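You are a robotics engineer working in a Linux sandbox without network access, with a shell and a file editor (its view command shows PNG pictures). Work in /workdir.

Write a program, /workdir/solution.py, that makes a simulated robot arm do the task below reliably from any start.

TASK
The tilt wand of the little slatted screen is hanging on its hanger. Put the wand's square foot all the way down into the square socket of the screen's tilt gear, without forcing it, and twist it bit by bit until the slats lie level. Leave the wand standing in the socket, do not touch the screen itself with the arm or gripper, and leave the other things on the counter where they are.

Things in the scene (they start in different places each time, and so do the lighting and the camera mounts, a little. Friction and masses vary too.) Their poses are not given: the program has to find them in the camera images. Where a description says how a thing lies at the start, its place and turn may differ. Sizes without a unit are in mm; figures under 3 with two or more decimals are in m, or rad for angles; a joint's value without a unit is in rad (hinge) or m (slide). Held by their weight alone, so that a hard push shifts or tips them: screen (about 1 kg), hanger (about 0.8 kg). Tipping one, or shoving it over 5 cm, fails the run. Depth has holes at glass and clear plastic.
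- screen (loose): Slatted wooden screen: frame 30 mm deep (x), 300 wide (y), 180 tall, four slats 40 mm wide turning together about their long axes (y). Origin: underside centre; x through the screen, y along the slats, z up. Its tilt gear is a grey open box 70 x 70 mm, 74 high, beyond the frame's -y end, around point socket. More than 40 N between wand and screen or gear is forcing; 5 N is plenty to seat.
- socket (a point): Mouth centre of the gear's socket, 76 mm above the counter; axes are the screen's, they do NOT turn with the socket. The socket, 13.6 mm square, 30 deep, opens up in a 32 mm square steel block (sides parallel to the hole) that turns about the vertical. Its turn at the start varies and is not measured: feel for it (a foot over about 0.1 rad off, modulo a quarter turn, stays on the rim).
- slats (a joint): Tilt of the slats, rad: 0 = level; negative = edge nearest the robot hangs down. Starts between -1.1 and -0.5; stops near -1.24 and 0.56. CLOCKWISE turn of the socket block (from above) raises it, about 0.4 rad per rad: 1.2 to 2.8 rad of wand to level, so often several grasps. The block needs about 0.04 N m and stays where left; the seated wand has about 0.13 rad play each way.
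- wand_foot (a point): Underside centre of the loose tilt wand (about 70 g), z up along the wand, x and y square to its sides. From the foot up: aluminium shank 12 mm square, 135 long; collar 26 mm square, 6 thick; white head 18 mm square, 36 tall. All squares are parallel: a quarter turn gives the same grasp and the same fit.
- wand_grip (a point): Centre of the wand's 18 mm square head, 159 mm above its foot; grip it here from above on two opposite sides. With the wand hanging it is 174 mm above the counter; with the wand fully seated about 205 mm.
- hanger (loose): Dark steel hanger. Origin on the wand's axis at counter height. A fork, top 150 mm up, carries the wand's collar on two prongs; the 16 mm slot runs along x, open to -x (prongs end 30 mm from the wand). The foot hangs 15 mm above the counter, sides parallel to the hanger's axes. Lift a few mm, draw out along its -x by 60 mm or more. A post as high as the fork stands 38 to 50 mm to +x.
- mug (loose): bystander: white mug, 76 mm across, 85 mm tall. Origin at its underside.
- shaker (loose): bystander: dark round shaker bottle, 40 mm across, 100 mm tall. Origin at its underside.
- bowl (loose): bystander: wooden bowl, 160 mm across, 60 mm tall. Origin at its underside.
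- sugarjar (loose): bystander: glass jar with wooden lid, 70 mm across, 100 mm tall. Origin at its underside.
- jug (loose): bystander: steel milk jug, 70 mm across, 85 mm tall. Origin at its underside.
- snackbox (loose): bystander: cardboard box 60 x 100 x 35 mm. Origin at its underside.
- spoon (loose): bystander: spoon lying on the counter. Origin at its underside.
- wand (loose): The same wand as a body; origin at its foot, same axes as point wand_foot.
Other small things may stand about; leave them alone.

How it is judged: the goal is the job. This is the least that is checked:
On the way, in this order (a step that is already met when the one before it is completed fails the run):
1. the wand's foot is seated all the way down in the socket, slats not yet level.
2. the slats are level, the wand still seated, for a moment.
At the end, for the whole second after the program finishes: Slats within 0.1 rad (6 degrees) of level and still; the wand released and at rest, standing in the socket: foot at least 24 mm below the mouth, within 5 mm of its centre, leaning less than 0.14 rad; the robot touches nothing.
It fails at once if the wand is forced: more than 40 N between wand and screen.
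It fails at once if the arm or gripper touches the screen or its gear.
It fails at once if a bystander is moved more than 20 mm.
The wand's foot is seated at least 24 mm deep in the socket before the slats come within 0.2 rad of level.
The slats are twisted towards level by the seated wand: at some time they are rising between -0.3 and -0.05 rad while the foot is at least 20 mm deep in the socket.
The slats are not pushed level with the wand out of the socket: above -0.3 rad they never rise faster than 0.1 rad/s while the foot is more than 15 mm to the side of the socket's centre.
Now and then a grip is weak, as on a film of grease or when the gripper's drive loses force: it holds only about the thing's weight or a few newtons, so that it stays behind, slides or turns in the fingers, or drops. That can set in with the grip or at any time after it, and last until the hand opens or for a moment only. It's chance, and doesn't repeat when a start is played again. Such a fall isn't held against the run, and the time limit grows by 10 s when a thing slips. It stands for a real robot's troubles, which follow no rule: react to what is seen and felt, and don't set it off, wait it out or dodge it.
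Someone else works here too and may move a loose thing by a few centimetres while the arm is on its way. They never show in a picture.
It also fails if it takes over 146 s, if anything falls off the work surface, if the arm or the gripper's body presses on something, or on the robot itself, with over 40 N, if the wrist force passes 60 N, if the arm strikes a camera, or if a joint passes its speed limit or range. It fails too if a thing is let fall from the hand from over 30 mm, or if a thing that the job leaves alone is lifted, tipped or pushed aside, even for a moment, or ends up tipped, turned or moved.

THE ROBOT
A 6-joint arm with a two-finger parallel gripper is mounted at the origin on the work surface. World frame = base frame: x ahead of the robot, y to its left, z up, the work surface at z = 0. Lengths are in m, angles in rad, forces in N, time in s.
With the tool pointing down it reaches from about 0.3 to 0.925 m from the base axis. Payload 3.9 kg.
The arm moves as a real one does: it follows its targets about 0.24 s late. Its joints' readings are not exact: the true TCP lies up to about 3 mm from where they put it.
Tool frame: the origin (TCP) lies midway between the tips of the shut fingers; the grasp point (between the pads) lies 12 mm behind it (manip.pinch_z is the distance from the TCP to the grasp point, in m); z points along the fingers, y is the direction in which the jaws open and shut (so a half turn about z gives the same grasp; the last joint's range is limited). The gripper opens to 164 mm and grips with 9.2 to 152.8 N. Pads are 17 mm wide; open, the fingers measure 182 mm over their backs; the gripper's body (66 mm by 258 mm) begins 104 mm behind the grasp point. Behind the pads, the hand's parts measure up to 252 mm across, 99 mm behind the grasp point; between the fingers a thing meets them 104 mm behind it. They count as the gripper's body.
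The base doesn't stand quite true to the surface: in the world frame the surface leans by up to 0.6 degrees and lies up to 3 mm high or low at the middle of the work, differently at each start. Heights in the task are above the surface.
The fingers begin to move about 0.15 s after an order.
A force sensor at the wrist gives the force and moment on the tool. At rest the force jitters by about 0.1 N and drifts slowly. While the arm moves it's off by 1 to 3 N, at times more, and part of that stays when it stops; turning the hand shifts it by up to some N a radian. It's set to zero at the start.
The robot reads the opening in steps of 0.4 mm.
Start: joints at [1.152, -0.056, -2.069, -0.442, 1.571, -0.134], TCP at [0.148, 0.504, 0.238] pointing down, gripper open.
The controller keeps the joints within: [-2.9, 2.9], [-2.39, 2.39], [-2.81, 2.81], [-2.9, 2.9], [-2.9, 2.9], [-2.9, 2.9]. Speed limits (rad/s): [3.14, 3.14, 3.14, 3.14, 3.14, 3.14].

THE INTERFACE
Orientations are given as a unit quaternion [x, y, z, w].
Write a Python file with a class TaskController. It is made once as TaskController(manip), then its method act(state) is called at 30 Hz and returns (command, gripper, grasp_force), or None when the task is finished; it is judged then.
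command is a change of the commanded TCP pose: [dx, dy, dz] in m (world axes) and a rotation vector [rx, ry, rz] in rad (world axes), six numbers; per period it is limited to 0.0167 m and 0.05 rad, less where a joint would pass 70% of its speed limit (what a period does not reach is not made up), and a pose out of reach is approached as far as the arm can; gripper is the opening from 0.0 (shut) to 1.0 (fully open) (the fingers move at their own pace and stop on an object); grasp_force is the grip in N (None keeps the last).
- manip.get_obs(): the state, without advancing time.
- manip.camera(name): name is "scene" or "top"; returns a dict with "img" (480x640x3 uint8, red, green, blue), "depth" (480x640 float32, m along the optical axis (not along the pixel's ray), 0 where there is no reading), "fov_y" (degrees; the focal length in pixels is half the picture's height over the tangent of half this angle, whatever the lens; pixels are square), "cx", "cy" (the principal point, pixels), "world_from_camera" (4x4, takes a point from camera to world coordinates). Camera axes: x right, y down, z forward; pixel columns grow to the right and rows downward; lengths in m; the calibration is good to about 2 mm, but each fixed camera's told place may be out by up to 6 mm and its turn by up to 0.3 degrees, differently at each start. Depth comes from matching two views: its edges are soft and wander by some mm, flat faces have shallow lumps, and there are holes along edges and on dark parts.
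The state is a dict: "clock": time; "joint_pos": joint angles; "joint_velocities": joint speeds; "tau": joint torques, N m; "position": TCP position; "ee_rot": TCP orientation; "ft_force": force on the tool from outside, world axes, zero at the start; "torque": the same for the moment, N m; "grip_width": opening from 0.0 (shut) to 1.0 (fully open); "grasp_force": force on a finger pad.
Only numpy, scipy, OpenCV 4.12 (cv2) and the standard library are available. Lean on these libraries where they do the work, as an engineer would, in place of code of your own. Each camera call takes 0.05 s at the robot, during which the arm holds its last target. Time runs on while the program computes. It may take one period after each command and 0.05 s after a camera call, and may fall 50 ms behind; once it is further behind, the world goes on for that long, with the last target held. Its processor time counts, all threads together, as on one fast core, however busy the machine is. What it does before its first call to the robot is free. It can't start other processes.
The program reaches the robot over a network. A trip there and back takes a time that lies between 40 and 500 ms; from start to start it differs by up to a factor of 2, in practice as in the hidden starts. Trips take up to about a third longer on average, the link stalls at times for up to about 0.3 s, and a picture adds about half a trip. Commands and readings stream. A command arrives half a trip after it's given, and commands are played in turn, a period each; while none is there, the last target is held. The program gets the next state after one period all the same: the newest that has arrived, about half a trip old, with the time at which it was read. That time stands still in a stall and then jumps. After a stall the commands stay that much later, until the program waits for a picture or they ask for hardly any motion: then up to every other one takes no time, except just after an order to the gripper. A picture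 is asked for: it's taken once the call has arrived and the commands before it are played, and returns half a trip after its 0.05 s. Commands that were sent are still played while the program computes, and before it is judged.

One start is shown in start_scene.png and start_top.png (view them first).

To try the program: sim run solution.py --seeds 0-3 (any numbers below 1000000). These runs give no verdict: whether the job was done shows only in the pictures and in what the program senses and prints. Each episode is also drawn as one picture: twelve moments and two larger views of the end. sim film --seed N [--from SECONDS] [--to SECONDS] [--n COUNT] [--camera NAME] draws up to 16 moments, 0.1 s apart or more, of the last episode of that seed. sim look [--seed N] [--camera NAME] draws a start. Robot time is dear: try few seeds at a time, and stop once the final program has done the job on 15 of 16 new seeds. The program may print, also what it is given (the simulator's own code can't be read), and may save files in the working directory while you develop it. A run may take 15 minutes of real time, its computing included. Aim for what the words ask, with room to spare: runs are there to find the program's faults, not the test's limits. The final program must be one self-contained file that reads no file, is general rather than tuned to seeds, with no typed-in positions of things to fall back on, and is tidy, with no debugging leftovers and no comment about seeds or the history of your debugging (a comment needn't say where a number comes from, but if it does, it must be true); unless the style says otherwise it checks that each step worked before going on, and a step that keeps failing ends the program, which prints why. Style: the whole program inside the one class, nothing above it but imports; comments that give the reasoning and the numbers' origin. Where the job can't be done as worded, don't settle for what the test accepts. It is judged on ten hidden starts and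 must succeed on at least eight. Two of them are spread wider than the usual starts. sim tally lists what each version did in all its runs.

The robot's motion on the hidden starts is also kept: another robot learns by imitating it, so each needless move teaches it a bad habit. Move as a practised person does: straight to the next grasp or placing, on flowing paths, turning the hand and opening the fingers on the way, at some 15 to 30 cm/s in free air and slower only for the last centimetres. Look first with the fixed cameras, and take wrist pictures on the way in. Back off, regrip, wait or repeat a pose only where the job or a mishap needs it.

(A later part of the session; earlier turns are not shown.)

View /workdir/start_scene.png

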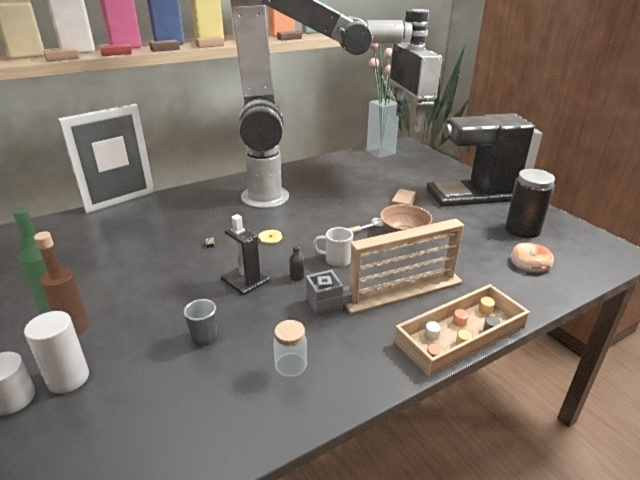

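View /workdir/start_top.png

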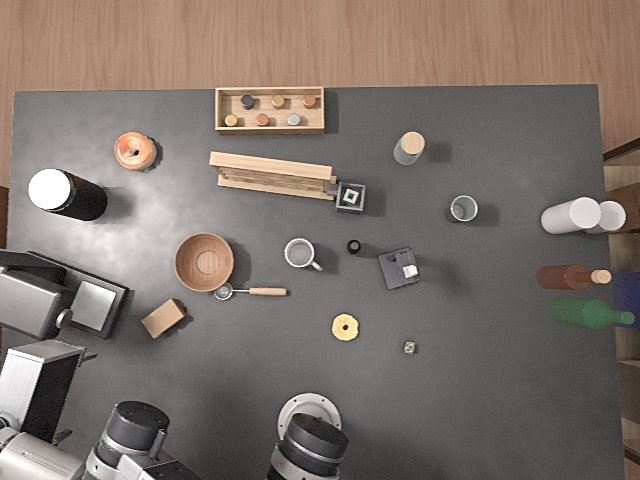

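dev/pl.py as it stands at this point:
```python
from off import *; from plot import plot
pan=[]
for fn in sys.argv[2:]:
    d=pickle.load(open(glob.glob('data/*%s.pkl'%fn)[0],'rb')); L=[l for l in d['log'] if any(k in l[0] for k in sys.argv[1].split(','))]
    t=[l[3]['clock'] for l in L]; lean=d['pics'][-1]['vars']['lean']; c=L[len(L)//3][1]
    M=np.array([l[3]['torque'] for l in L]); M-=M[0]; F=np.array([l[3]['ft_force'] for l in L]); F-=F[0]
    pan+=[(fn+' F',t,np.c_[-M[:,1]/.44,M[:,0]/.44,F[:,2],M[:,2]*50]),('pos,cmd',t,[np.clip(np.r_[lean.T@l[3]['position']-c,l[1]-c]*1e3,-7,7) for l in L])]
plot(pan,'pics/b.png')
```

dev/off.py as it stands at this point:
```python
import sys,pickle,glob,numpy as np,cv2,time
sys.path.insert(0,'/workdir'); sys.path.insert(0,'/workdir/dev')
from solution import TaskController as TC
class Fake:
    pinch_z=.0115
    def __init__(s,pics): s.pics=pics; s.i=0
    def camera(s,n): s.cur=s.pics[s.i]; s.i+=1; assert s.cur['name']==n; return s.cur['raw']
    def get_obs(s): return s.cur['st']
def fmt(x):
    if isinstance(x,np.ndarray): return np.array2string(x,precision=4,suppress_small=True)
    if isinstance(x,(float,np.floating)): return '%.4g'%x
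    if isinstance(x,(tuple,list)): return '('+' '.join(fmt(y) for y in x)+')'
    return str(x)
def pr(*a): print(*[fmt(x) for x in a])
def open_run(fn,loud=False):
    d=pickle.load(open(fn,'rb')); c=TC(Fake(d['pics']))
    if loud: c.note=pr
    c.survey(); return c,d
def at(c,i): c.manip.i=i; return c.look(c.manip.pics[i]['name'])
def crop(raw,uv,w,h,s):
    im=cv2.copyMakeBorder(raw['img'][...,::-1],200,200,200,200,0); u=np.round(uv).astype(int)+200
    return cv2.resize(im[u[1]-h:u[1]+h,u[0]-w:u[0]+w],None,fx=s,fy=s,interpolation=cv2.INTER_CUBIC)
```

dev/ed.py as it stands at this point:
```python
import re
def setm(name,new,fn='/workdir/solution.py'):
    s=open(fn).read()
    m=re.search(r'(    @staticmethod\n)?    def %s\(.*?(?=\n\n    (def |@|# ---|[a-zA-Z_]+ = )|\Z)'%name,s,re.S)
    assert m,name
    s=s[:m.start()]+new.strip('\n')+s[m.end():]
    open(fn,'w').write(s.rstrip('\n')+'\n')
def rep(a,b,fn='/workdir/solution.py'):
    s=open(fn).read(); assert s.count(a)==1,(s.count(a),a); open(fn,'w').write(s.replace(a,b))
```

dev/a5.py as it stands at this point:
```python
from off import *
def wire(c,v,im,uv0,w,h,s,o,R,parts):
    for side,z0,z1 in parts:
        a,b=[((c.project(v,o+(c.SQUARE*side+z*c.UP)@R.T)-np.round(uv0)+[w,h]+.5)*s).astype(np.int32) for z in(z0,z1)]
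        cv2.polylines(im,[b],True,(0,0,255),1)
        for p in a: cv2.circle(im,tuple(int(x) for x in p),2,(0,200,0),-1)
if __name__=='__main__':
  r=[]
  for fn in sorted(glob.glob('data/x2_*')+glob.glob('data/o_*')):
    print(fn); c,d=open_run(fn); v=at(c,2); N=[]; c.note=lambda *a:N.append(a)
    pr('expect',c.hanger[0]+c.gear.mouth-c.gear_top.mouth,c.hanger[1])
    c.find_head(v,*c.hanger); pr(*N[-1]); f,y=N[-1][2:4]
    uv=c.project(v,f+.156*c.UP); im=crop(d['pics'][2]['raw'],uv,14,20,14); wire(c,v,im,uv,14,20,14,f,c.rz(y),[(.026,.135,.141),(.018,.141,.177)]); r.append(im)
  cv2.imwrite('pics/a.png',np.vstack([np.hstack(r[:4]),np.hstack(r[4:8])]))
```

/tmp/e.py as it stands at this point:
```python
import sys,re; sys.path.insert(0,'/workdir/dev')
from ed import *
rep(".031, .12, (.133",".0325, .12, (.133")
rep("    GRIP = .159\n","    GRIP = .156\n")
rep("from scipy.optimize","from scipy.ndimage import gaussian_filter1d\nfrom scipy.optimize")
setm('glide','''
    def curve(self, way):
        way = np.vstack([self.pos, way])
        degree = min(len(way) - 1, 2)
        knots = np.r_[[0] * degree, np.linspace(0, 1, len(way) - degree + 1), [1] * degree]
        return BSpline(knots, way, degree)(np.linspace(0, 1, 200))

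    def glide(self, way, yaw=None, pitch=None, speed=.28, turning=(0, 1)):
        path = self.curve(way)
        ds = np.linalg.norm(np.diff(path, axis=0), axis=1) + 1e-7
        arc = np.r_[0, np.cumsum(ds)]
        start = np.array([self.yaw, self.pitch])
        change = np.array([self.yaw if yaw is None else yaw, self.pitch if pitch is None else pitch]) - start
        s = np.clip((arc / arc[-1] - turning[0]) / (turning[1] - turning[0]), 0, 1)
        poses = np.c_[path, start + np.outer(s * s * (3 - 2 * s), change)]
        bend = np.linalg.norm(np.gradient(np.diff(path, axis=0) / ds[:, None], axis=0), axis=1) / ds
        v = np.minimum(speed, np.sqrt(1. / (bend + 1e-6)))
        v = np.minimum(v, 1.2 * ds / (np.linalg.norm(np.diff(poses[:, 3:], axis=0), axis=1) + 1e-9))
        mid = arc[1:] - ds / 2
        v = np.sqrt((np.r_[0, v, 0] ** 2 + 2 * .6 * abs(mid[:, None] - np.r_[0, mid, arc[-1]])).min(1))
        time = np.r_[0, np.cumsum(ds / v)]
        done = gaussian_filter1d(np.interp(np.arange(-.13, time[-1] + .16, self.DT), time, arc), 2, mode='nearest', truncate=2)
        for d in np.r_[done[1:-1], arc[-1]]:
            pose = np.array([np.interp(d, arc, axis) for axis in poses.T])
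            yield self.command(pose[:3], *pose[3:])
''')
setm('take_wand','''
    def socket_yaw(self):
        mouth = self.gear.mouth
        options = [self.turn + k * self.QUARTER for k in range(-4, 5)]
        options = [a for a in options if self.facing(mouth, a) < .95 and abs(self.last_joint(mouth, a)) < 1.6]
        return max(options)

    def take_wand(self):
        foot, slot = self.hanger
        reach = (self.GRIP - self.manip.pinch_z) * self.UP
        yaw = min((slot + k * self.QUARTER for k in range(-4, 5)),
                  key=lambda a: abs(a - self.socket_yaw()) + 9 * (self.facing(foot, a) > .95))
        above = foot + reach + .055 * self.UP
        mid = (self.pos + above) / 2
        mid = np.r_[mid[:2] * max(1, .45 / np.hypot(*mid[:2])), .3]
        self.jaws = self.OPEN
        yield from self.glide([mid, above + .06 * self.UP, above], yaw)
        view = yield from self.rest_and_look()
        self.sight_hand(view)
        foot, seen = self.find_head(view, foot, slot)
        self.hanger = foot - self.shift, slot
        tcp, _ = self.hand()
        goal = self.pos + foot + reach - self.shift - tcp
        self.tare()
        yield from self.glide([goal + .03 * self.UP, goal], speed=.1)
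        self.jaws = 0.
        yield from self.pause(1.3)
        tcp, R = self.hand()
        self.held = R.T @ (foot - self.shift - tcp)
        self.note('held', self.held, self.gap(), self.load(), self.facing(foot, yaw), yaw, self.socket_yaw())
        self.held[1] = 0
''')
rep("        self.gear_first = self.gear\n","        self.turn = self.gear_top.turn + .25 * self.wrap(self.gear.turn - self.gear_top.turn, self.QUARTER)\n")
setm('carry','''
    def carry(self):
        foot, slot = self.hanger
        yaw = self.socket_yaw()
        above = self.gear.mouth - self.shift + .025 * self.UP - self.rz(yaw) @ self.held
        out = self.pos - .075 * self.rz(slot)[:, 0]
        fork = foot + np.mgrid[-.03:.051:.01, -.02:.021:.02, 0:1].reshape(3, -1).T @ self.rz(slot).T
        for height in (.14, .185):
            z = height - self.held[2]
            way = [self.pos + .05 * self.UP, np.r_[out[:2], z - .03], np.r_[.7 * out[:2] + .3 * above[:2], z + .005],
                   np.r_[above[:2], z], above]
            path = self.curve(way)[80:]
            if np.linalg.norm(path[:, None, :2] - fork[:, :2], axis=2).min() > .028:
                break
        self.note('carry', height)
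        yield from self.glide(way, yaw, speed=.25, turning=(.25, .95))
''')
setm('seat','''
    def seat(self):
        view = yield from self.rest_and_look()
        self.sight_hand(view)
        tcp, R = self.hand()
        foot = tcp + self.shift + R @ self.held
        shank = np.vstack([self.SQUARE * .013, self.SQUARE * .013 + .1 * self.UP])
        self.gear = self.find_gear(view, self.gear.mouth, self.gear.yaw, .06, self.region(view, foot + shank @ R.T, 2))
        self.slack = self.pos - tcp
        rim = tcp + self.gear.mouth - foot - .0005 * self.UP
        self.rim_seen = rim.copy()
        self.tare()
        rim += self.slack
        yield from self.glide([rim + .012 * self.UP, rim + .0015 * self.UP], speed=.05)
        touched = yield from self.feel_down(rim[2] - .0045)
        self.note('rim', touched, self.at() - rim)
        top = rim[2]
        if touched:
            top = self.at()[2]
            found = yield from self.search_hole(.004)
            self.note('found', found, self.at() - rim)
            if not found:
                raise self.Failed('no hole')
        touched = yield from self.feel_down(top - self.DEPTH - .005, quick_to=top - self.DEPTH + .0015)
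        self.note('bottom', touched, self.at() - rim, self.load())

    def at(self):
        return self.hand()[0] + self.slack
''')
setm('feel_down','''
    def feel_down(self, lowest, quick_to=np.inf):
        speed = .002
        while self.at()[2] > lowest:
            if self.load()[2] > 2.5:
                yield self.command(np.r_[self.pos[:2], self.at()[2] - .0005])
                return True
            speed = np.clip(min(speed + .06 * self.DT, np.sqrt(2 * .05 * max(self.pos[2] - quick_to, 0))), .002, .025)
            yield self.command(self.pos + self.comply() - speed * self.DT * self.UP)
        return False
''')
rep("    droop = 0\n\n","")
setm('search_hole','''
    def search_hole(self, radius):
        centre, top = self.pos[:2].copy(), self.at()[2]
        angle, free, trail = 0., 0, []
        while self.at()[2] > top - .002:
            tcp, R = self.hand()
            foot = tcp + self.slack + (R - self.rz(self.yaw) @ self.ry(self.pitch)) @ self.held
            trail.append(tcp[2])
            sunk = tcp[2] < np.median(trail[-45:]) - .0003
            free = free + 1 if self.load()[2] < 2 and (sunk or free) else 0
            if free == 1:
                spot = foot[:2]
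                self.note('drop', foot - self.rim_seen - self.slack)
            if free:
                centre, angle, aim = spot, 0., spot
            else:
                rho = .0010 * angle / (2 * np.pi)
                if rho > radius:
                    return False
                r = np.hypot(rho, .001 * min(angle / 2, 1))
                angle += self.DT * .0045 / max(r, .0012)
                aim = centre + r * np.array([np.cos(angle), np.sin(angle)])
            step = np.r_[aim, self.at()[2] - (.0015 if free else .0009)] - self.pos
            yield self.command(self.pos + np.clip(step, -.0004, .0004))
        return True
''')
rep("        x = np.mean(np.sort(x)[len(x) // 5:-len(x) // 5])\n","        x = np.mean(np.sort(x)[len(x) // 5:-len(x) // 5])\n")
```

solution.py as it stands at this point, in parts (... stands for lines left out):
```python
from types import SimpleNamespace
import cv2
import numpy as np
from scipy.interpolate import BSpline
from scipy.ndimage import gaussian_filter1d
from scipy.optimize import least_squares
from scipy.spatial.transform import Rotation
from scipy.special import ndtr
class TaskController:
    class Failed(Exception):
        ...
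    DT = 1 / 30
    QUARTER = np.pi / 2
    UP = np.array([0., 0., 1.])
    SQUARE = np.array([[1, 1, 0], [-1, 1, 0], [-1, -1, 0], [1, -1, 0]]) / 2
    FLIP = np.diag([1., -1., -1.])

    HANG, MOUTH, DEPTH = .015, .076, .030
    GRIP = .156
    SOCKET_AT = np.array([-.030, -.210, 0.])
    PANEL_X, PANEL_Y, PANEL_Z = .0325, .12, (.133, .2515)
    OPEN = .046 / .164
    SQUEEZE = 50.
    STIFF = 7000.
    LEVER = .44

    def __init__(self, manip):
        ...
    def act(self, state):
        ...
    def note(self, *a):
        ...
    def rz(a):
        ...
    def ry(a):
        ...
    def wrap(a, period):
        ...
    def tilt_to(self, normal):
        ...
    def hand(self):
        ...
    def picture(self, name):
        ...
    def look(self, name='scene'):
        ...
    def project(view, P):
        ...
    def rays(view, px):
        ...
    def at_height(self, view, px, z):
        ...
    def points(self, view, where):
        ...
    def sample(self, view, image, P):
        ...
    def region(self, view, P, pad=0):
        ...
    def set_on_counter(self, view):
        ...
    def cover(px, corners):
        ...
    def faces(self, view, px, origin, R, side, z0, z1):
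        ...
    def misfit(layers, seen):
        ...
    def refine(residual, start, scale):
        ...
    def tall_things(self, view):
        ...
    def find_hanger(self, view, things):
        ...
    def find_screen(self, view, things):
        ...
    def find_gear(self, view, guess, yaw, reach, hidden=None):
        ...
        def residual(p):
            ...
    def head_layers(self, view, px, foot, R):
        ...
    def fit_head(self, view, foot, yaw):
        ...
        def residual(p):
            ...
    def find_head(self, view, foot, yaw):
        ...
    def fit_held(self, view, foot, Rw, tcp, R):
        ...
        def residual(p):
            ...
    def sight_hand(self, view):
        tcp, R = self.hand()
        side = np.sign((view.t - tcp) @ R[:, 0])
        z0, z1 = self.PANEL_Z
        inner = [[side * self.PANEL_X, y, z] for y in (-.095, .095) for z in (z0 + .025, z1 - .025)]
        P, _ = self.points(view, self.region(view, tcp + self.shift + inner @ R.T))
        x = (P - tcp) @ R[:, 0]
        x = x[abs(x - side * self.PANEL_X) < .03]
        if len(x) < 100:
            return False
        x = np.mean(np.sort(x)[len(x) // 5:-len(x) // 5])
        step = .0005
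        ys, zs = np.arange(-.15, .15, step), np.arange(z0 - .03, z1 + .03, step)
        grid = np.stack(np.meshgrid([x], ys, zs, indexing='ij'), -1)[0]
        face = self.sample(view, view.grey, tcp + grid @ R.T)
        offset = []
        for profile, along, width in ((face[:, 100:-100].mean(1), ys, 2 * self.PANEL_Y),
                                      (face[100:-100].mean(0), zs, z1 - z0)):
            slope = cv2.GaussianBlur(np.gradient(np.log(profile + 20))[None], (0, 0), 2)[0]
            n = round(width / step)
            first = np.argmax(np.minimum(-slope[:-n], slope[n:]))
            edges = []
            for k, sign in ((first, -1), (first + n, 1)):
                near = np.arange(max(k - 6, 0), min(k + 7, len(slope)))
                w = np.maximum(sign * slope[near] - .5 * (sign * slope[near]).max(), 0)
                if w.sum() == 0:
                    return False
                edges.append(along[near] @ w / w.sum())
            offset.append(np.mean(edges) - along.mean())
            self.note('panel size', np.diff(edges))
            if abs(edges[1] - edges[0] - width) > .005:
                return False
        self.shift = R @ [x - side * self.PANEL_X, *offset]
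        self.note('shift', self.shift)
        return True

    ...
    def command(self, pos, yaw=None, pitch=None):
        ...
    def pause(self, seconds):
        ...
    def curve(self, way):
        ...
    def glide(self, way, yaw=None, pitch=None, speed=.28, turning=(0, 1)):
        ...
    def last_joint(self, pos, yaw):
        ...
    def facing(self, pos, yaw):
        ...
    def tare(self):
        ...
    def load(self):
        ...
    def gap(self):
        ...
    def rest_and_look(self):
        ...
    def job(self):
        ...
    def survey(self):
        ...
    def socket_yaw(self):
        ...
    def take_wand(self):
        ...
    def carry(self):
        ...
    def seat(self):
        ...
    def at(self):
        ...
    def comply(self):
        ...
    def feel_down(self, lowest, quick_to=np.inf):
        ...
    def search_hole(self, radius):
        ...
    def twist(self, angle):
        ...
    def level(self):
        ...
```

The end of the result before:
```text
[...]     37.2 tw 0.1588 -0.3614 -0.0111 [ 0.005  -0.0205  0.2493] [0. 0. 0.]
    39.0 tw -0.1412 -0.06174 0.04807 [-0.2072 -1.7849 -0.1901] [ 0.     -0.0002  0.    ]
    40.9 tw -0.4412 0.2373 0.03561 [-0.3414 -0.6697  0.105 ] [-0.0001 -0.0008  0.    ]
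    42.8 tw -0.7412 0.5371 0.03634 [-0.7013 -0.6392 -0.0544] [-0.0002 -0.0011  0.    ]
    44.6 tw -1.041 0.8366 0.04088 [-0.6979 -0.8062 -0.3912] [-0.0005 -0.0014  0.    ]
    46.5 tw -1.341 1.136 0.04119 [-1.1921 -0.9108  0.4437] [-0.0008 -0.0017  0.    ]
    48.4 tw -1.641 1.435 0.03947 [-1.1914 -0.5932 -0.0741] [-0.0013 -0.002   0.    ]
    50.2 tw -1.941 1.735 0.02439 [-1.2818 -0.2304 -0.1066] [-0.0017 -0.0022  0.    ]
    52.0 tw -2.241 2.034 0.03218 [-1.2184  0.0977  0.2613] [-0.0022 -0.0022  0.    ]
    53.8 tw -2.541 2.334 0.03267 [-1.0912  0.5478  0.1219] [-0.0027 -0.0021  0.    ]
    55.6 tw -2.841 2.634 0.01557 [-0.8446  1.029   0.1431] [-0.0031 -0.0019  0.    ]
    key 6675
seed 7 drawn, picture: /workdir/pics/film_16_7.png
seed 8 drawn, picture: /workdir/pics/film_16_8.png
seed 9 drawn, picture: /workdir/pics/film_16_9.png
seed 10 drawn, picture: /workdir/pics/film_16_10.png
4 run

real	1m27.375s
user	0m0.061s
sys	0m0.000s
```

```bash
cd /workdir; python3 dev/pl.py seat x2_6675 x2_51972 x2_97484
cat > dev/a9.py <<'E'
from off import *
ims=[]
for k in ('6675','51972','97484'):
    d=pickle.load(open('data/x2_%s.pkl'%k,'rb')); V=d['pics'][3]['vars']; lean=V['lean']; held=V['held']
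    from scipy.spatial.transform import Rotation as Ro
    L=[l for l in d['log'] if 'search' in l[0]]; c=L[0][1]; yaw=L[0][2]; R0=TC.rz(yaw)
    F=np.array([lean.T@(l[3]['position']+Ro.from_quat(l[3]['ee_rot']).as_matrix()@TC.FLIP@held)-R0@held-c for l in L])@R0
    C=np.array([l[1]-c for l in L])@R0; im=np.full((500,500,3),255,np.uint8)
    for P,col in((C,(200,200,200)),(F,(0,0,255))): cv2.polylines(im,[(250+P[:,:2]*[5e4,-5e4]).astype(np.int32)],False,col,1,cv2.LINE_AA)
    ims.append(im)
cv2.imwrite('pics/a.png',np.hstack(ims))
for k in ('7294','6675','51972','80091'):
    c,d=open_run('data/x2_%s.pkl'%k); v=at(c,2); c.sight_hand(v); foot,_=c.find_head(v,*c.hanger)
    i=[k for k,l in enumerate(d['log']) if 'carry' in l[0]][0]; c.state=d['log'][i][3]; tcp,R=c.hand(); held=R.T@(foot-c.shift-tcp); held[1]=0; print(k,held)
    z=d['pics'][3]['st']['torque']
    for i in range(4,len(d['pics'])):
        v=at(c,i); ok=c.sight_hand(v); tcp,R=c.hand(); dx,dy,_=v.t-tcp; az=np.arctan2(dy,dx); f=c.wrap(np.arctan2(R[1,0],R[0,0])-az,2*np.pi)
        m=c.state['torque']-z; F=np.array([-m[1],m[0],0])/.44
        if abs(c.wrap(f,np.pi))<1.1: pr(i,ok,f,np.round(c.rz(-az)@(tcp+c.shift+R@held-c.gear.mouth)*1e3,2),np.round(c.rz(-az)@F,1),'shift',np.round(c.rz(-az)@c.shift*1e3,2))
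E
python3 dev/a9.py
```

View /workdir/pics/b.png

View /workdir/pics/a.png

```text
7294 [-0.00060625  0.         -0.14741329]
4 True 0.3996 [ -0.27  -0.24 -29.91] [-0.   0.1  0. ] shift [-4.2   0.56 -3.75]
5 True 0.1499 [ -0.08  -0.16 -29.91] [ 0.2 -2.1  0. ] shift [-3.85  0.6  -3.66]
6 True -0.1005 [  0.21  -0.25 -30.4 ] [-0.  -0.9  0. ] shift [-3.55  0.56 -4.15]
7 True -0.3507 [  0.77  -0.66 -30.07] [-0.4 -0.8  0. ] shift [-2.98  0.55 -3.79]
8 True -0.6012 [  1.    -0.86 -30.25] [-1.  -0.9  0. ] shift [-2.67  0.61 -3.95]
9 True -0.8517 [  0.81  -1.43 -30.21] [-1.2 -0.9  0. ] shift [-2.63  0.27 -3.92]
14 True -2.102 [ -3.05  -0.88 -29.55] [-1.2  0.9  0. ] shift [-4.94  1.06 -3.3 ]
15 True -2.351 [ -1.48  -1.91 -29.76] [-1.   1.3  0. ] shift [-3.09 -0.16 -3.52]
16 True -2.601 [ -2.35  -1.12 -30.03] [-0.7  1.5  0. ] shift [-3.7   0.35 -3.78]
6675 [-0.00026943  0.         -0.14415693]
4 True 0.7613 [  0.54  -1.68 -31.17] [ 0. -0.  0.] shift [-2.22  3.93 -3.37]
5 True 0.4621 [ -1.64  -0.95 -31.92] [ 0.8 -1.6  0. ] shift [-3.95  4.35 -3.98]
6 True 0.1618 [ -0.9   -1.03 -31.84] [ 0.1 -0.8  0. ] shift [-3.34  4.46 -3.88]
7 True -0.139 [  0.38  -1.67 -31.62] [-0.2 -1.   0. ] shift [-2.39  4.28 -3.71]
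8 True -0.4394 [ -0.12  -2.23 -32.  ] [-0.1 -1.1  0. ] shift [-2.67  4.17 -4.06]
9 True -0.7397 [ -0.58  -2.43 -32.5 ] [-0.5 -1.4  0. ] shift [-3.13  4.34 -4.6 ]
10 True -1.04 [ -0.95  -3.11 -32.64] [-0.6 -1.2  0. ] shift [-3.24  4.13 -4.72]
14 True -2.241 [ -2.28  -4.27 -31.69] [-1.3  0.3  0. ] shift [-3.14  3.89 -3.79]
51972 [-0.00044191  0.         -0.14466889]
4 True -0.5976 [ -1.28  -2.68 -32.  ] [-0.1  0.   0. ] shift [-2.13  0.11 -1.72]
5 True -0.897 [ -1.57  -2.37 -32.15] [-1.2 -0.8  0. ] shift [-1.97  0.18 -1.68]
9 True -2.097 [ -3.8   -2.72 -31.48] [-0.7  0.5  0. ] shift [-3.07  0.   -1.24]
80091 [-0.00039185  0.         -0.14461792]
4 True 0.297 [ -0.17  -0.72 -30.58] [ 0. -0.  0.] shift [-8.36 -0.26 -0.21]
5 True -0.002683 [  0.63  -0.37 -30.21] [ 0.3 -2.2  0. ] shift [-7.74 -0.08  0.07]
6 True -0.3027 [  0.51  -0.56 -30.65] [ 0.3 -1.   0. ] shift [-7.87 -0.13 -0.26]
7 True -0.6034 [  0.28  -1.27 -31.03] [ 0.  -0.7  0. ] shift [-8.13 -0.24 -0.71]
8 True -0.9037 [  0.61  -1.63 -31.1 ] [-0.6 -0.9  0. ] shift [-7.81 -0.2  -0.72]
12 True -2.105 [ -2.61  -2.64 -30.36] [-1.3 -0.1  0. ] shift [-9.65 -0.25 -0.04]
13 True -2.405 [ -2.09  -2.89 -30.14] [-1.4  0.5  0. ] shift [-8.66 -0.44  0.24]
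```

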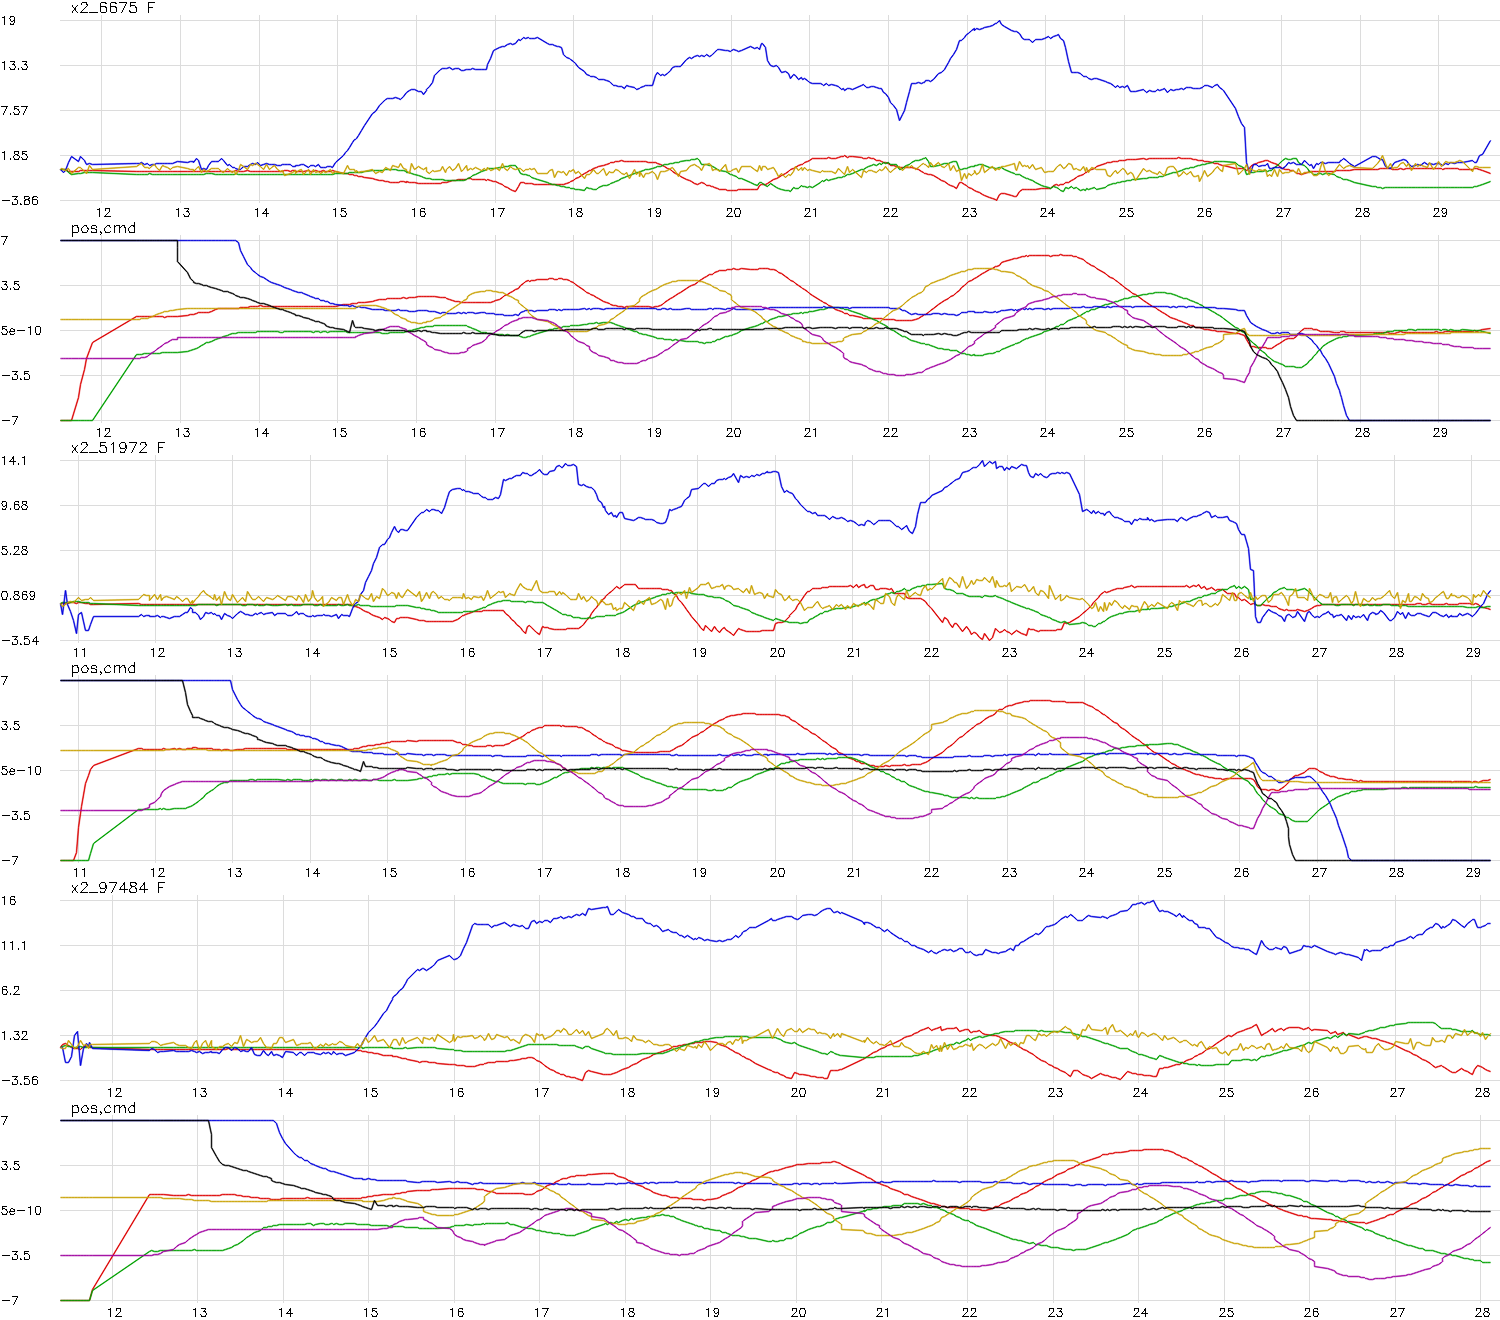

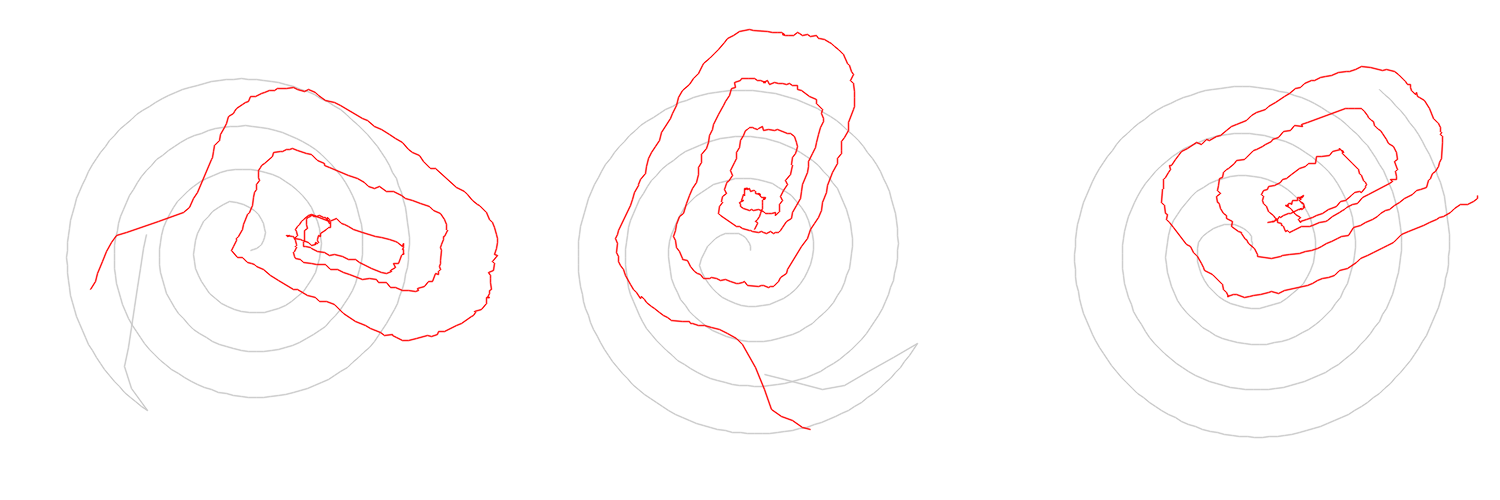

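```bash
cd /workdir; cat > dev/a10.py <<'E'
from off import *
for fn in sorted(glob.glob('data/x2_*'))+sorted(glob.glob('data/o_c*')):
    c,d=open_run(fn); out=[]
    for nm in('top','scene'):
        v=c.first[nm]; img=v.rgb; ch=img[...,0]-img[...,2]
        # far edge of the counter (x max)
        if nm=='top':
            U=np.r_[40:200,345:585]; V=[]
            for u in U:
                col=-np.gradient(v.grey[:,u]); col2=-np.gradient(ch[:,u]); k=55+np.argmax(col2[55:115]); w=np.maximum(col[k-2:k+3],0)**2; V.append(np.arange(k-2,k+3)@w/(w.sum()+1e-9))
            V=np.array(V); ok=V>10
            for t in (6,3,1.5,1):
                p=np.polyfit((U[ok]-v.c[0])/v.f,V[ok],2); ok=abs(np.polyval(p,(U-v.c[0])/v.f)-V)<t
            out.append(('k',round(p[0]/(p[2]-v.c[1]),4),ok.sum()))
        P,(r,cc)=c.points(v,np.ones((480,640),bool)); m=(abs(P[:,2])<.006)&(P[:,0]>0)&(P[:,0]<.85)&(abs(P[:,1])<.75); P=P[m]; x,y=P[:,0]-.45,P[:,1]
        out.append(np.round(np.linalg.lstsq(np.c_[x*x,x*y,y*y,x,y,x*0+1],P[:,2],rcond=None)[0]*1e3,1))
    pr(fn,*out)
E
python3 dev/a10.py
```

```text
data/x2_51972.pkl (k -0.0265 324) [-0.2  0.4 -0.  -0.   0.2  0. ] [-1.2 -3.2 -0.2 -0.4  0.3  0. ]
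data/x2_6675.pkl (k -0.0066 392) [ 1.5  0.3 -0.7 -0.1  0.2  0. ] [-3.2 -0.7  0.9  0.5  0.6  0. ]
data/x2_7294.pkl (k -0.0394 322) [ 0.8  0.  -0.2  0.2 -0.1  0. ] [ 1.5  1.9  0.2  0.  -0.  -0.1]
data/x2_80091.pkl (k 0.0116 394) [ 1.4  0.7  0.1 -0.6 -0.1 -0. ] [ 3.  -0.5  0.2 -0.4  0.2 -0. ]
data/x2_97484.pkl (k -0.005 400) [-0.9  0.4 -0.7  0.2  0.2  0.1] [ 0.5  0.3 -0.2 -0.4 -0.4 -0.1]
data/o_c0.pkl (k 0.0004 400) [-2.3  0.4  0.4 -0.   0.1  0. ] [ 1.8  1.5 -0.3 -0.8 -0.4 -0. ]
data/o_c1.pkl (k -0.0026 400) [-1.6 -0.1  0.2  0.3  0.   0. ] [-2.4 -1.9 -0.7 -0.2  0.2  0.2]
data/o_c2.pkl (k -0.0006 400) [ 0.4  0.8 -0.2 -0.1  0.  -0. ] [-2.4  0.1  0.7  0.5 -0.1  0.1]
data/o_c3.pkl (k -0.0003 400) [-0.1  0.4 -0.4 -0.3 -0.1  0. ] [-0.7 -0.1 -0.9 -0.4 -0.2  0.1]
```

```bash
cd /workdir; cat > dev/a11.py <<'E'
from off import *
for fn in sorted(glob.glob('data/x2_*'))+['data/f_51972.pkl','data/o_616.pkl','data/o_594.pkl']:
    c,d=open_run(fn); N=[]; c.note=lambda *a:N.append(a); S=[];W=[]
    for i in range(2,len(d['pics'])):
        v=at(c,i); N.clear(); ok=c.sight_hand(v); tcp,R=c.hand(); f=c.facing(tcp,np.arctan2(R[1,0],R[0,0]))
        if ok: S.append((tcp,c.shift.copy()))
        if ok and f<.65: W.append([N[0][1][0],N[1][1][0]])
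    j=2 if '/o_' in fn else 1
    T=S[j][0]-S[0][0]; D=S[j][1]-S[0][1]; u=T/np.linalg.norm(T)
    top,sc=c.first['top'],c.first['scene']; raw=[d['pics'][k]['raw']['world_from_camera'][:3,3] for k in(0,1)]
    pr(fn,np.mean(W,0)*1e3,np.std(W,0)*1e3,'scale%',D@u/np.linalg.norm(T)*100,D*1e3,'cam dz',(top.t-c.lean.T@raw[0])*1e3,(sc.t-c.lean.T@raw[1])*1e3)
E
python3 dev/a11.py
```

```text
data/x2_51972.pkl [238.0972 117.3904] [0.1899 0.3855] scale% -0.8692 [-0.1232 -2.5193 -1.5894] cam dz [ 4.8367 -2.9023  5.1596] [-2.8861  1.7105 -2.0468]
data/x2_6675.pkl [239.8355 118.2251] [0.312  0.4257] scale% -0.4905 [-1.0997 -1.8665 -0.73  ] cam dz [-1.6186  0.8348 -3.1046] [ 1.0257 -0.5557 -6.8025]
data/x2_7294.pkl [240.712 118.294] [0.3964 0.3573] scale% -0.09825 [-1.2962 -0.3215 -1.7585] cam dz [-0.8193 -2.6136 -8.3407] [ 0.5655  1.6227 -4.1497]
data/x2_80091.pkl [239.2363 118.0564] [0.522  0.4413] scale% -0.4238 [-1.0266 -1.0051  0.2526] cam dz [ 0.4268 -3.8832  6.5078] [-0.2615  2.3073 -1.3293]
data/x2_97484.pkl [238.9357 118.3744] [0.2032 0.2442] scale% -0.3905 [-0.0592 -2.1965  0.096 ] cam dz [-2.136   1.8873 -7.4766] [ 1.2854 -1.1251  0.0599]
data/f_51972.pkl [238.8724 117.5558] [0.733  0.3713] scale% -0.9627 [-0.3304 -2.8439 -0.8622] cam dz [ 4.8367 -2.9023  5.1596] [-2.8861  1.7105 -2.0468]
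data/o_616.pkl [239.619  118.5208] [0.107  0.0501] scale% -0.01018 [-1.8972  0.2223 -0.3831] cam dz [ 1.6141 -1.6295  3.1466] [-0.8986  0.9877 -9.9568]
data/o_594.pkl [239.6644 118.3604] [0.1202 0.0155] scale% -1.264 [-1.2518 -5.2512 -0.485 ] cam dz [ 2.1983  0.3875 -2.2628] [-1.3338 -0.3023 -5.0888]
```

```bash
cd /workdir; cat > /tmp/e.py <<'E'
import sys,re; sys.path.insert(0,'/workdir/dev')
from ed import *
setm('fit_held','''
    def sight_shank(self, view, foot, R, heights, reach):
        toward = (view.t - foot) * [1, 1, 0]
        toward /= np.linalg.norm(toward)
        across = np.cross(self.UP, toward)
        corners = self.SQUARE * .012 @ R.T
        lateral = corners @ across
        edges = lateral.min(), lateral[np.argmax(corners @ toward)], lateral.max()
        step, half = .00025, 56
        window = np.arange(-half, half + 1) * step
        n = round(reach / step)
        s = np.arange(-n - half, n + half + 1) * step
        h = (heights[:, None] + np.linspace(-.004, .004, 5)).ravel()
        strip = self.sample(view, view.rgb, foot + h[:, None, None] * R[:, 2] + s[:, None] * across)
        strip = strip.reshape(len(heights), 5, -1, 3).mean(1)
        Q = np.linalg.qr(np.column_stack([np.ones(len(window))] + [ndtr((window - e) / .0018) for e in edges]))[0][:, 1:]
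        W = np.lib.stride_tricks.sliding_window_view(strip, len(window), axis=1)
        total = W.var(3).sum(2)
        explained = ((W @ Q) ** 2).sum((2, 3)) / len(window)
        return s[half:-half], across, np.log((total + 30) / (total - explained + 30))
''')
rep(".0325, .12, (.133",".0308, .12, (.133")
rep("np.meshgrid([x], ys, zs","np.meshgrid([x + side * .0017], ys, zs")
rep("(.133, .2515)","(.133, .251)")
rep(".0308, .12,",".0308, .1197,")
E
python3 /tmp/e.py; cat > dev/a12.py <<'E'
from off import *
ims=[]
for k in ('7294','6675','51972','80091','97484'):
    c,d=open_run('data/x2_%s.pkl'%k); v=at(c,2); c.sight_hand(v); foot,_=c.find_head(v,*c.hanger)
    i=[k for k,l in enumerate(d['log']) if 'carry' in l[0]][0]; c.state=d['log'][i][3]; tcp,R=c.hand(); held=R.T@(foot-c.shift-tcp); held[1]=0; print(k,held)
    z=d['pics'][3]['st']['torque']; row=[]
    for i in range(3,min(10,len(d['pics']))):
        v=at(c,i); ok=c.sight_hand(v); tcp,R=c.hand(); dx,dy,_=v.t-tcp; az=np.arctan2(dy,dx); f=c.wrap(np.arctan2(R[1,0],R[0,0])-az,2*np.pi)
        m=c.state['torque']-z; F=np.array([-m[1],m[0],0])/.44
        if abs(c.wrap(f,np.pi))>1.1: continue
        foot=tcp+c.shift+R@held; H=np.arange(.014 if i==3 else .055,.12,.01)
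        s,ac,G=c.sight_shank(v,foot,R,H,.012); g=G.sum(0); g2=np.where(abs(s)<.0045,g,0); b=s[g2.argmax()]
        pr(i,round(f,2),'pred-mouth',np.round(c.rz(-az)@(foot-c.gear.mouth)*1e3,2),'shank',b*1e3,'-> lat',round(((foot-c.gear.mouth)@ac+b)*1e3,2),'F',np.round(c.rz(-az)@F,1)[1],'score',g2.max()/len(H))
        im=cv2.resize(np.clip(G[::-1]*70,0,255).astype(np.uint8),(194,200),interpolation=0); im[:,97]=255; row.append(np.pad(im,3))
    ims.append(np.hstack(row+[row[0]*0]*(7-len(row))))
cv2.imwrite('pics/a.png',np.vstack(ims))
E
python3 dev/a12.py
```

View /workdir/pics/a.png

```text
7294 [-0.00230712  0.         -0.14820607]
3 0.4 pred-mouth [-0.61 -1.49 23.29] shank 0.5 -> lat -0.99 F 0 score 3.558
4 0.4 pred-mouth [ -0.02  -0.88 -29.95] shank 0 -> lat -0.88 F 0.1 score 3.615
5 0.15 pred-mouth [ -0.04  -0.42 -29.99] shank -0.25 -> lat -0.67 F -2.1 score 3.629
6 -0.1 pred-mouth [  0.24  -0.06 -30.48] shank 0.5 -> lat 0.44 F -0.9 score 3.465
7 -0.35 pred-mouth [  0.99  -0.05 -30.11] shank 0.5 -> lat 0.45 F -0.8 score 3.531
8 -0.6 pred-mouth [  1.71   0.15 -30.17] shank -0.25 -> lat -0.1 F -0.9 score 3.364
9 -0.85 pred-mouth [  2.34  -0.14 -29.89] shank 0 -> lat -0.13 F -0.9 score 3.316
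6675 [-0.00195571  0.         -0.14488991]
3 0.76 pred-mouth [ 1.55 -3.02 25.11] shank 2 -> lat -1.02 F 0 score 3.386
4 0.76 pred-mouth [  1.76  -2.92 -30.91] shank 2 -> lat -0.91 F -0 score 3.509
5 0.46 pred-mouth [ -1.28  -1.73 -31.9 ] shank 1 -> lat -0.74 F -1.6 score 3.335
6 0.16 pred-mouth [ -0.84  -1.31 -31.87] shank 0.5 -> lat -0.82 F -0.8 score 3.709
7 -0.14 pred-mouth [  0.42  -1.43 -31.64] shank 1 -> lat -0.43 F -1 score 3.435
8 -0.44 pred-mouth [  0.29  -1.48 -31.94] shank 1.75 -> lat 0.27 F -1.1 score 3.108
9 -0.74 pred-mouth [  0.53  -1.22 -32.26] shank 0.75 -> lat -0.47 F -1.4 score 3.724
51972 [-0.00215498  0.         -0.14541077]
3 -0.6 pred-mouth [ 2.41 -0.95 23.61] shank 0.75 -> lat -0.19 F 0 score 3.244
4 -0.6 pred-mouth [ -0.77  -1.75 -32.01] shank 0.5 -> lat -1.25 F 0 score 3.333
5 -0.9 pred-mouth [  0.29  -1.   -31.78] shank -0.75 -> lat -1.75 F -0.8 score 3.214
9 -2.1 pred-mouth [  0.72  -1.35 -30.9 ] shank 0.5 -> lat -0.85 F 0.5 score 3.371
80091 [-0.00210848  0.         -0.14532676]
3 0.3 pred-mouth [ 0.11 -1.64 25.94] shank 0 -> lat -1.64 F 0 score 3.839
4 0.3 pred-mouth [ -0.03  -1.24 -30.54] shank -0.25 -> lat -1.49 F -0 score 3.741
5 -0 pred-mouth [  0.61  -0.34 -30.21] shank 1 -> lat 0.66 F -2.2 score 3.688
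6 -0.3 pred-mouth [  0.65  -0.02 -30.61] shank 1 -> lat 0.98 F -1 score 3.539
7 -0.6 pred-mouth [  0.98  -0.24 -30.86] shank 0.75 -> lat 0.51 F -0.7 score 3.811
8 -0.9 pred-mouth [  2.37  -0.2  -30.62] shank 0.5 -> lat 0.3 F -0.9 score 3.431
97484 [-0.00201038  0.         -0.14491751]
3 -0.3 pred-mouth [ 1.55 -1.07 26.23] shank 1.5 -> lat 0.44 F 0 score 2.588
```

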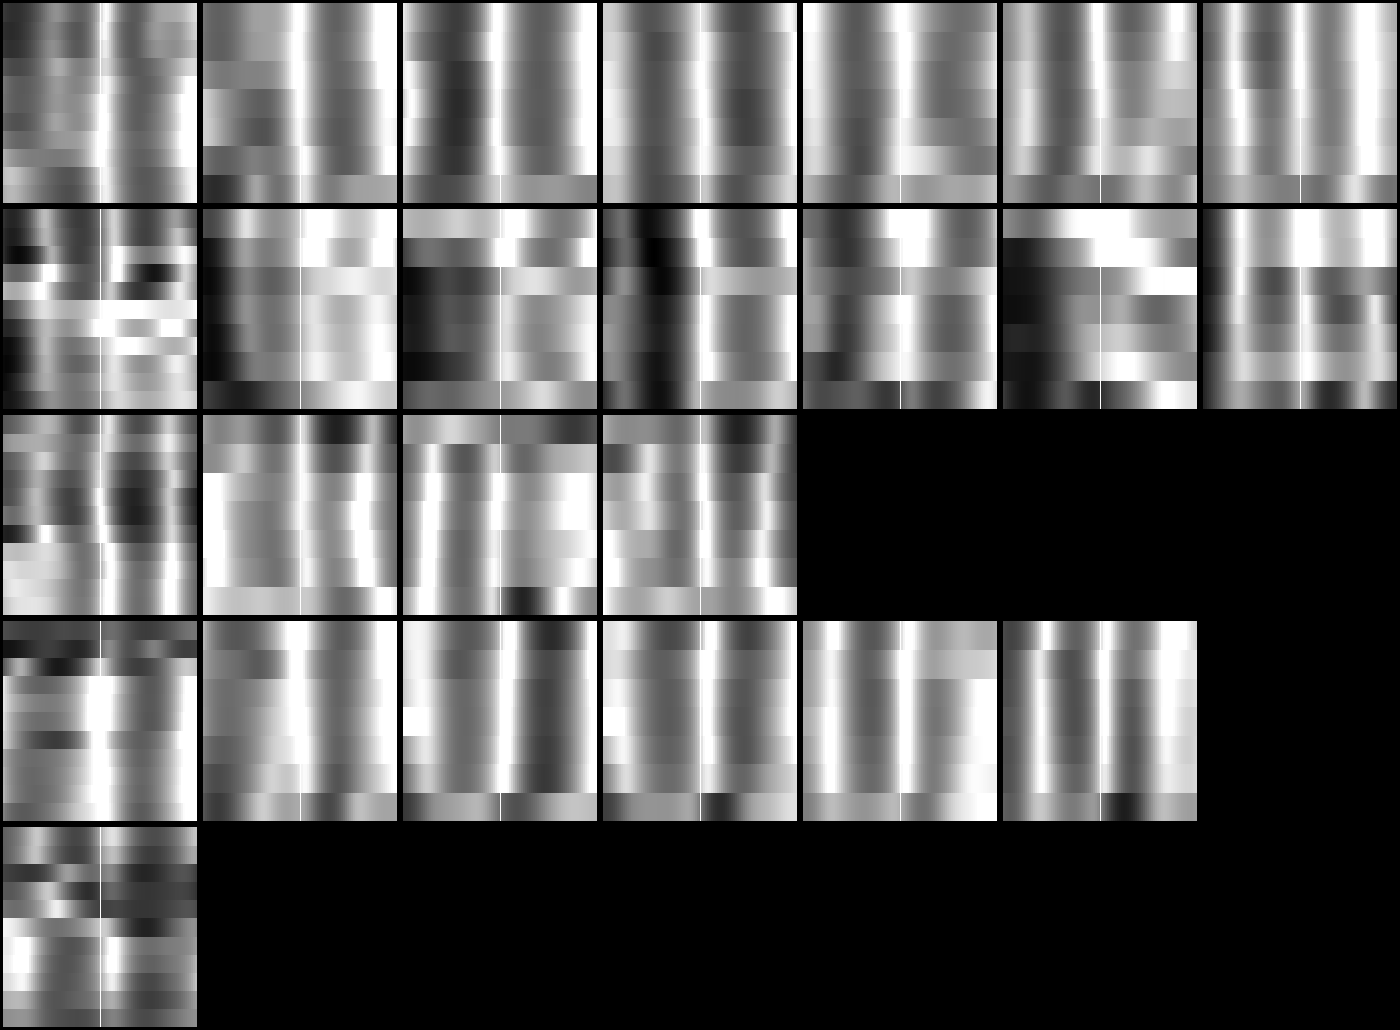

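```bash
cd /workdir; cat > dev/a13.py <<'E'
from off import *
def fit(c,view,g,mode):
    centre,yaw=g.mouth,g.yaw
    r,cc=np.nonzero(c.region(view, centre + c.SQUARE * .08 @ c.rz(yaw).T)); px,seen=np.c_[cc,r].astype(float),view.grey[r,cc]
    Q=(c.at_height(view,px,.074)-centre); b=np.arctan2(Q[:,1],Q[:,0])-yaw
    S=[np.maximum(1 - abs(c.wrap(b - k * np.pi / 4, 2 * np.pi)) * 4 / np.pi, 0) for k in range(8)]
    def res(p):
        o=centre+[p[0],p[1],0]; o2=o+([p[4],p[5],0] if mode else 0)
        box, well, block, hole = (c.cover(px, c.project(view, oo + c.SQUARE * side @ c.rz(a).T + z * c.UP))
                for oo,side, z, a in ((o,.071, -.002, p[2]), (o,.057, -.002, p[2]), (o2,.033, 0, p[3]), (o2,.0136, 0, p[3])))
        return c.misfit([(1-box)*s for s in S]+[(well-block)*s for s in S]+[box-well,block,hole],seen)
    f=c.refine(res,[0,0,yaw,g.turn,0,0],[.001,.001,.03,.05,.001,.001]); return f.x,np.std(f.fun)/seen.std()
r=[]
for fn in sorted(glob.glob('data/x2_*'))+sorted(glob.glob('data/o_c*'))+['data/o_616.pkl','data/o_594.pkl']:
    c,d=open_run(fn); v=c.first['scene']; dx,dy,_=v.t-c.gear.mouth; A=c.rz(-np.arctan2(dy,dx))[:2,:2]
    x,e=fit(c,v,c.gear,0); y,_=fit(c,v,c.gear,1); z,_=fit(c,c.first['top'],c.gear_top,1)
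    pr(fn,(A@x[:2]*1e3).round(1),round(e,2),'box',(A@y[:2]*1e3).round(1),'block-box',(A@y[4:]*1e3).round(1),'top block-box',(A@z[4:]*1e3).round(1),'dturn',c.wrap(c.gear.turn-c.gear_top.turn,c.QUARTER),c.wrap(x[3]-z[3],c.QUARTER))
    uv=c.project(v,c.gear.mouth); im=crop(d['pics'][1]['raw'],uv,24,20,10)
    from a5 import wire
    wire(c,v,im,uv,24,20,10,c.gear.mouth,c.rz(c.gear.yaw),[(.07,-.002,-.002),(.058,-.002,-.002)]); wire(c,v,im,uv,24,20,10,c.gear.mouth,c.rz(c.gear.turn),[(.032,0,0),(.0136,0,0)]); r.append(im)
cv2.imwrite('pics/a.png',np.vstack([np.hstack(r[:4]),np.hstack(r[4:8])]))
E
python3 dev/a13.py
```

View /workdir/pics/a.png

```text
data/x2_51972.pkl [-0.1  0.1] 0.44 box [-0.6 -0.4] block-box [1. 1.] top block-box [-0.1  1. ] dturn 0.0147 0.03163
data/x2_6675.pkl [-0.  0.] 0.34 box [-0.7 -0.2] block-box [1.5 0.4] top block-box [-0.7  0.9] dturn 0.01579 -0.006212
data/x2_7294.pkl [-0. -0.] 0.25 box [-0.7 -0.3] block-box [1.  0.4] top block-box [ 0.7 -0.2] dturn -0.0486 -0.04051
data/x2_80091.pkl [ 0.  -0.2] 0.44 box [-0.6 -0.1] block-box [ 2.2 -0.5] top block-box [ 0.3 -1. ] dturn 0.01167 0.06082
data/x2_97484.pkl [-0.1 -0. ] 0.28 box [-0.5 -0.1] block-box [1.1 0. ] top block-box [-0.5 -1. ] dturn 0.04501 0.05435
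data/o_c0.pkl [-0.   0.1] 0.35 box [-0.5  0. ] block-box [ 1.4 -0.1] top block-box [-0.3 -0.1] dturn -0.01625 -0.01715
data/o_c1.pkl [-0.3  0. ] 0.41 box [-1.   0.1] block-box [ 1.6 -0.4] top block-box [-0.6 -0.4] dturn 0.007808 0.005949
data/o_c2.pkl [-0.1  0.1] 0.4 box [-0.6  0.1] block-box [ 1.  -0.1] top block-box [ 0.4 -0.2] dturn -0.04006 -0.04116
data/o_c3.pkl [0.7 0.3] 0.31 box [0.3 0.3] block-box [ 1.1 -0.2] top block-box [-0.1 -0.2] dturn -0.03403 -0.02121
data/o_616.pkl [-0.1 -0.1] 0.39 box [-0.8 -0.2] block-box [ 1.5 -0. ] top block-box [-0.5  0.7] dturn 0.05181 0.03742
data/o_594.pkl [ 0.1 -0.1] 0.42 box [-0.4 -0. ] block-box [ 2.2 -0.6] top block-box [ 0.4 -0.1] dturn -0.01277 -0.0404
```

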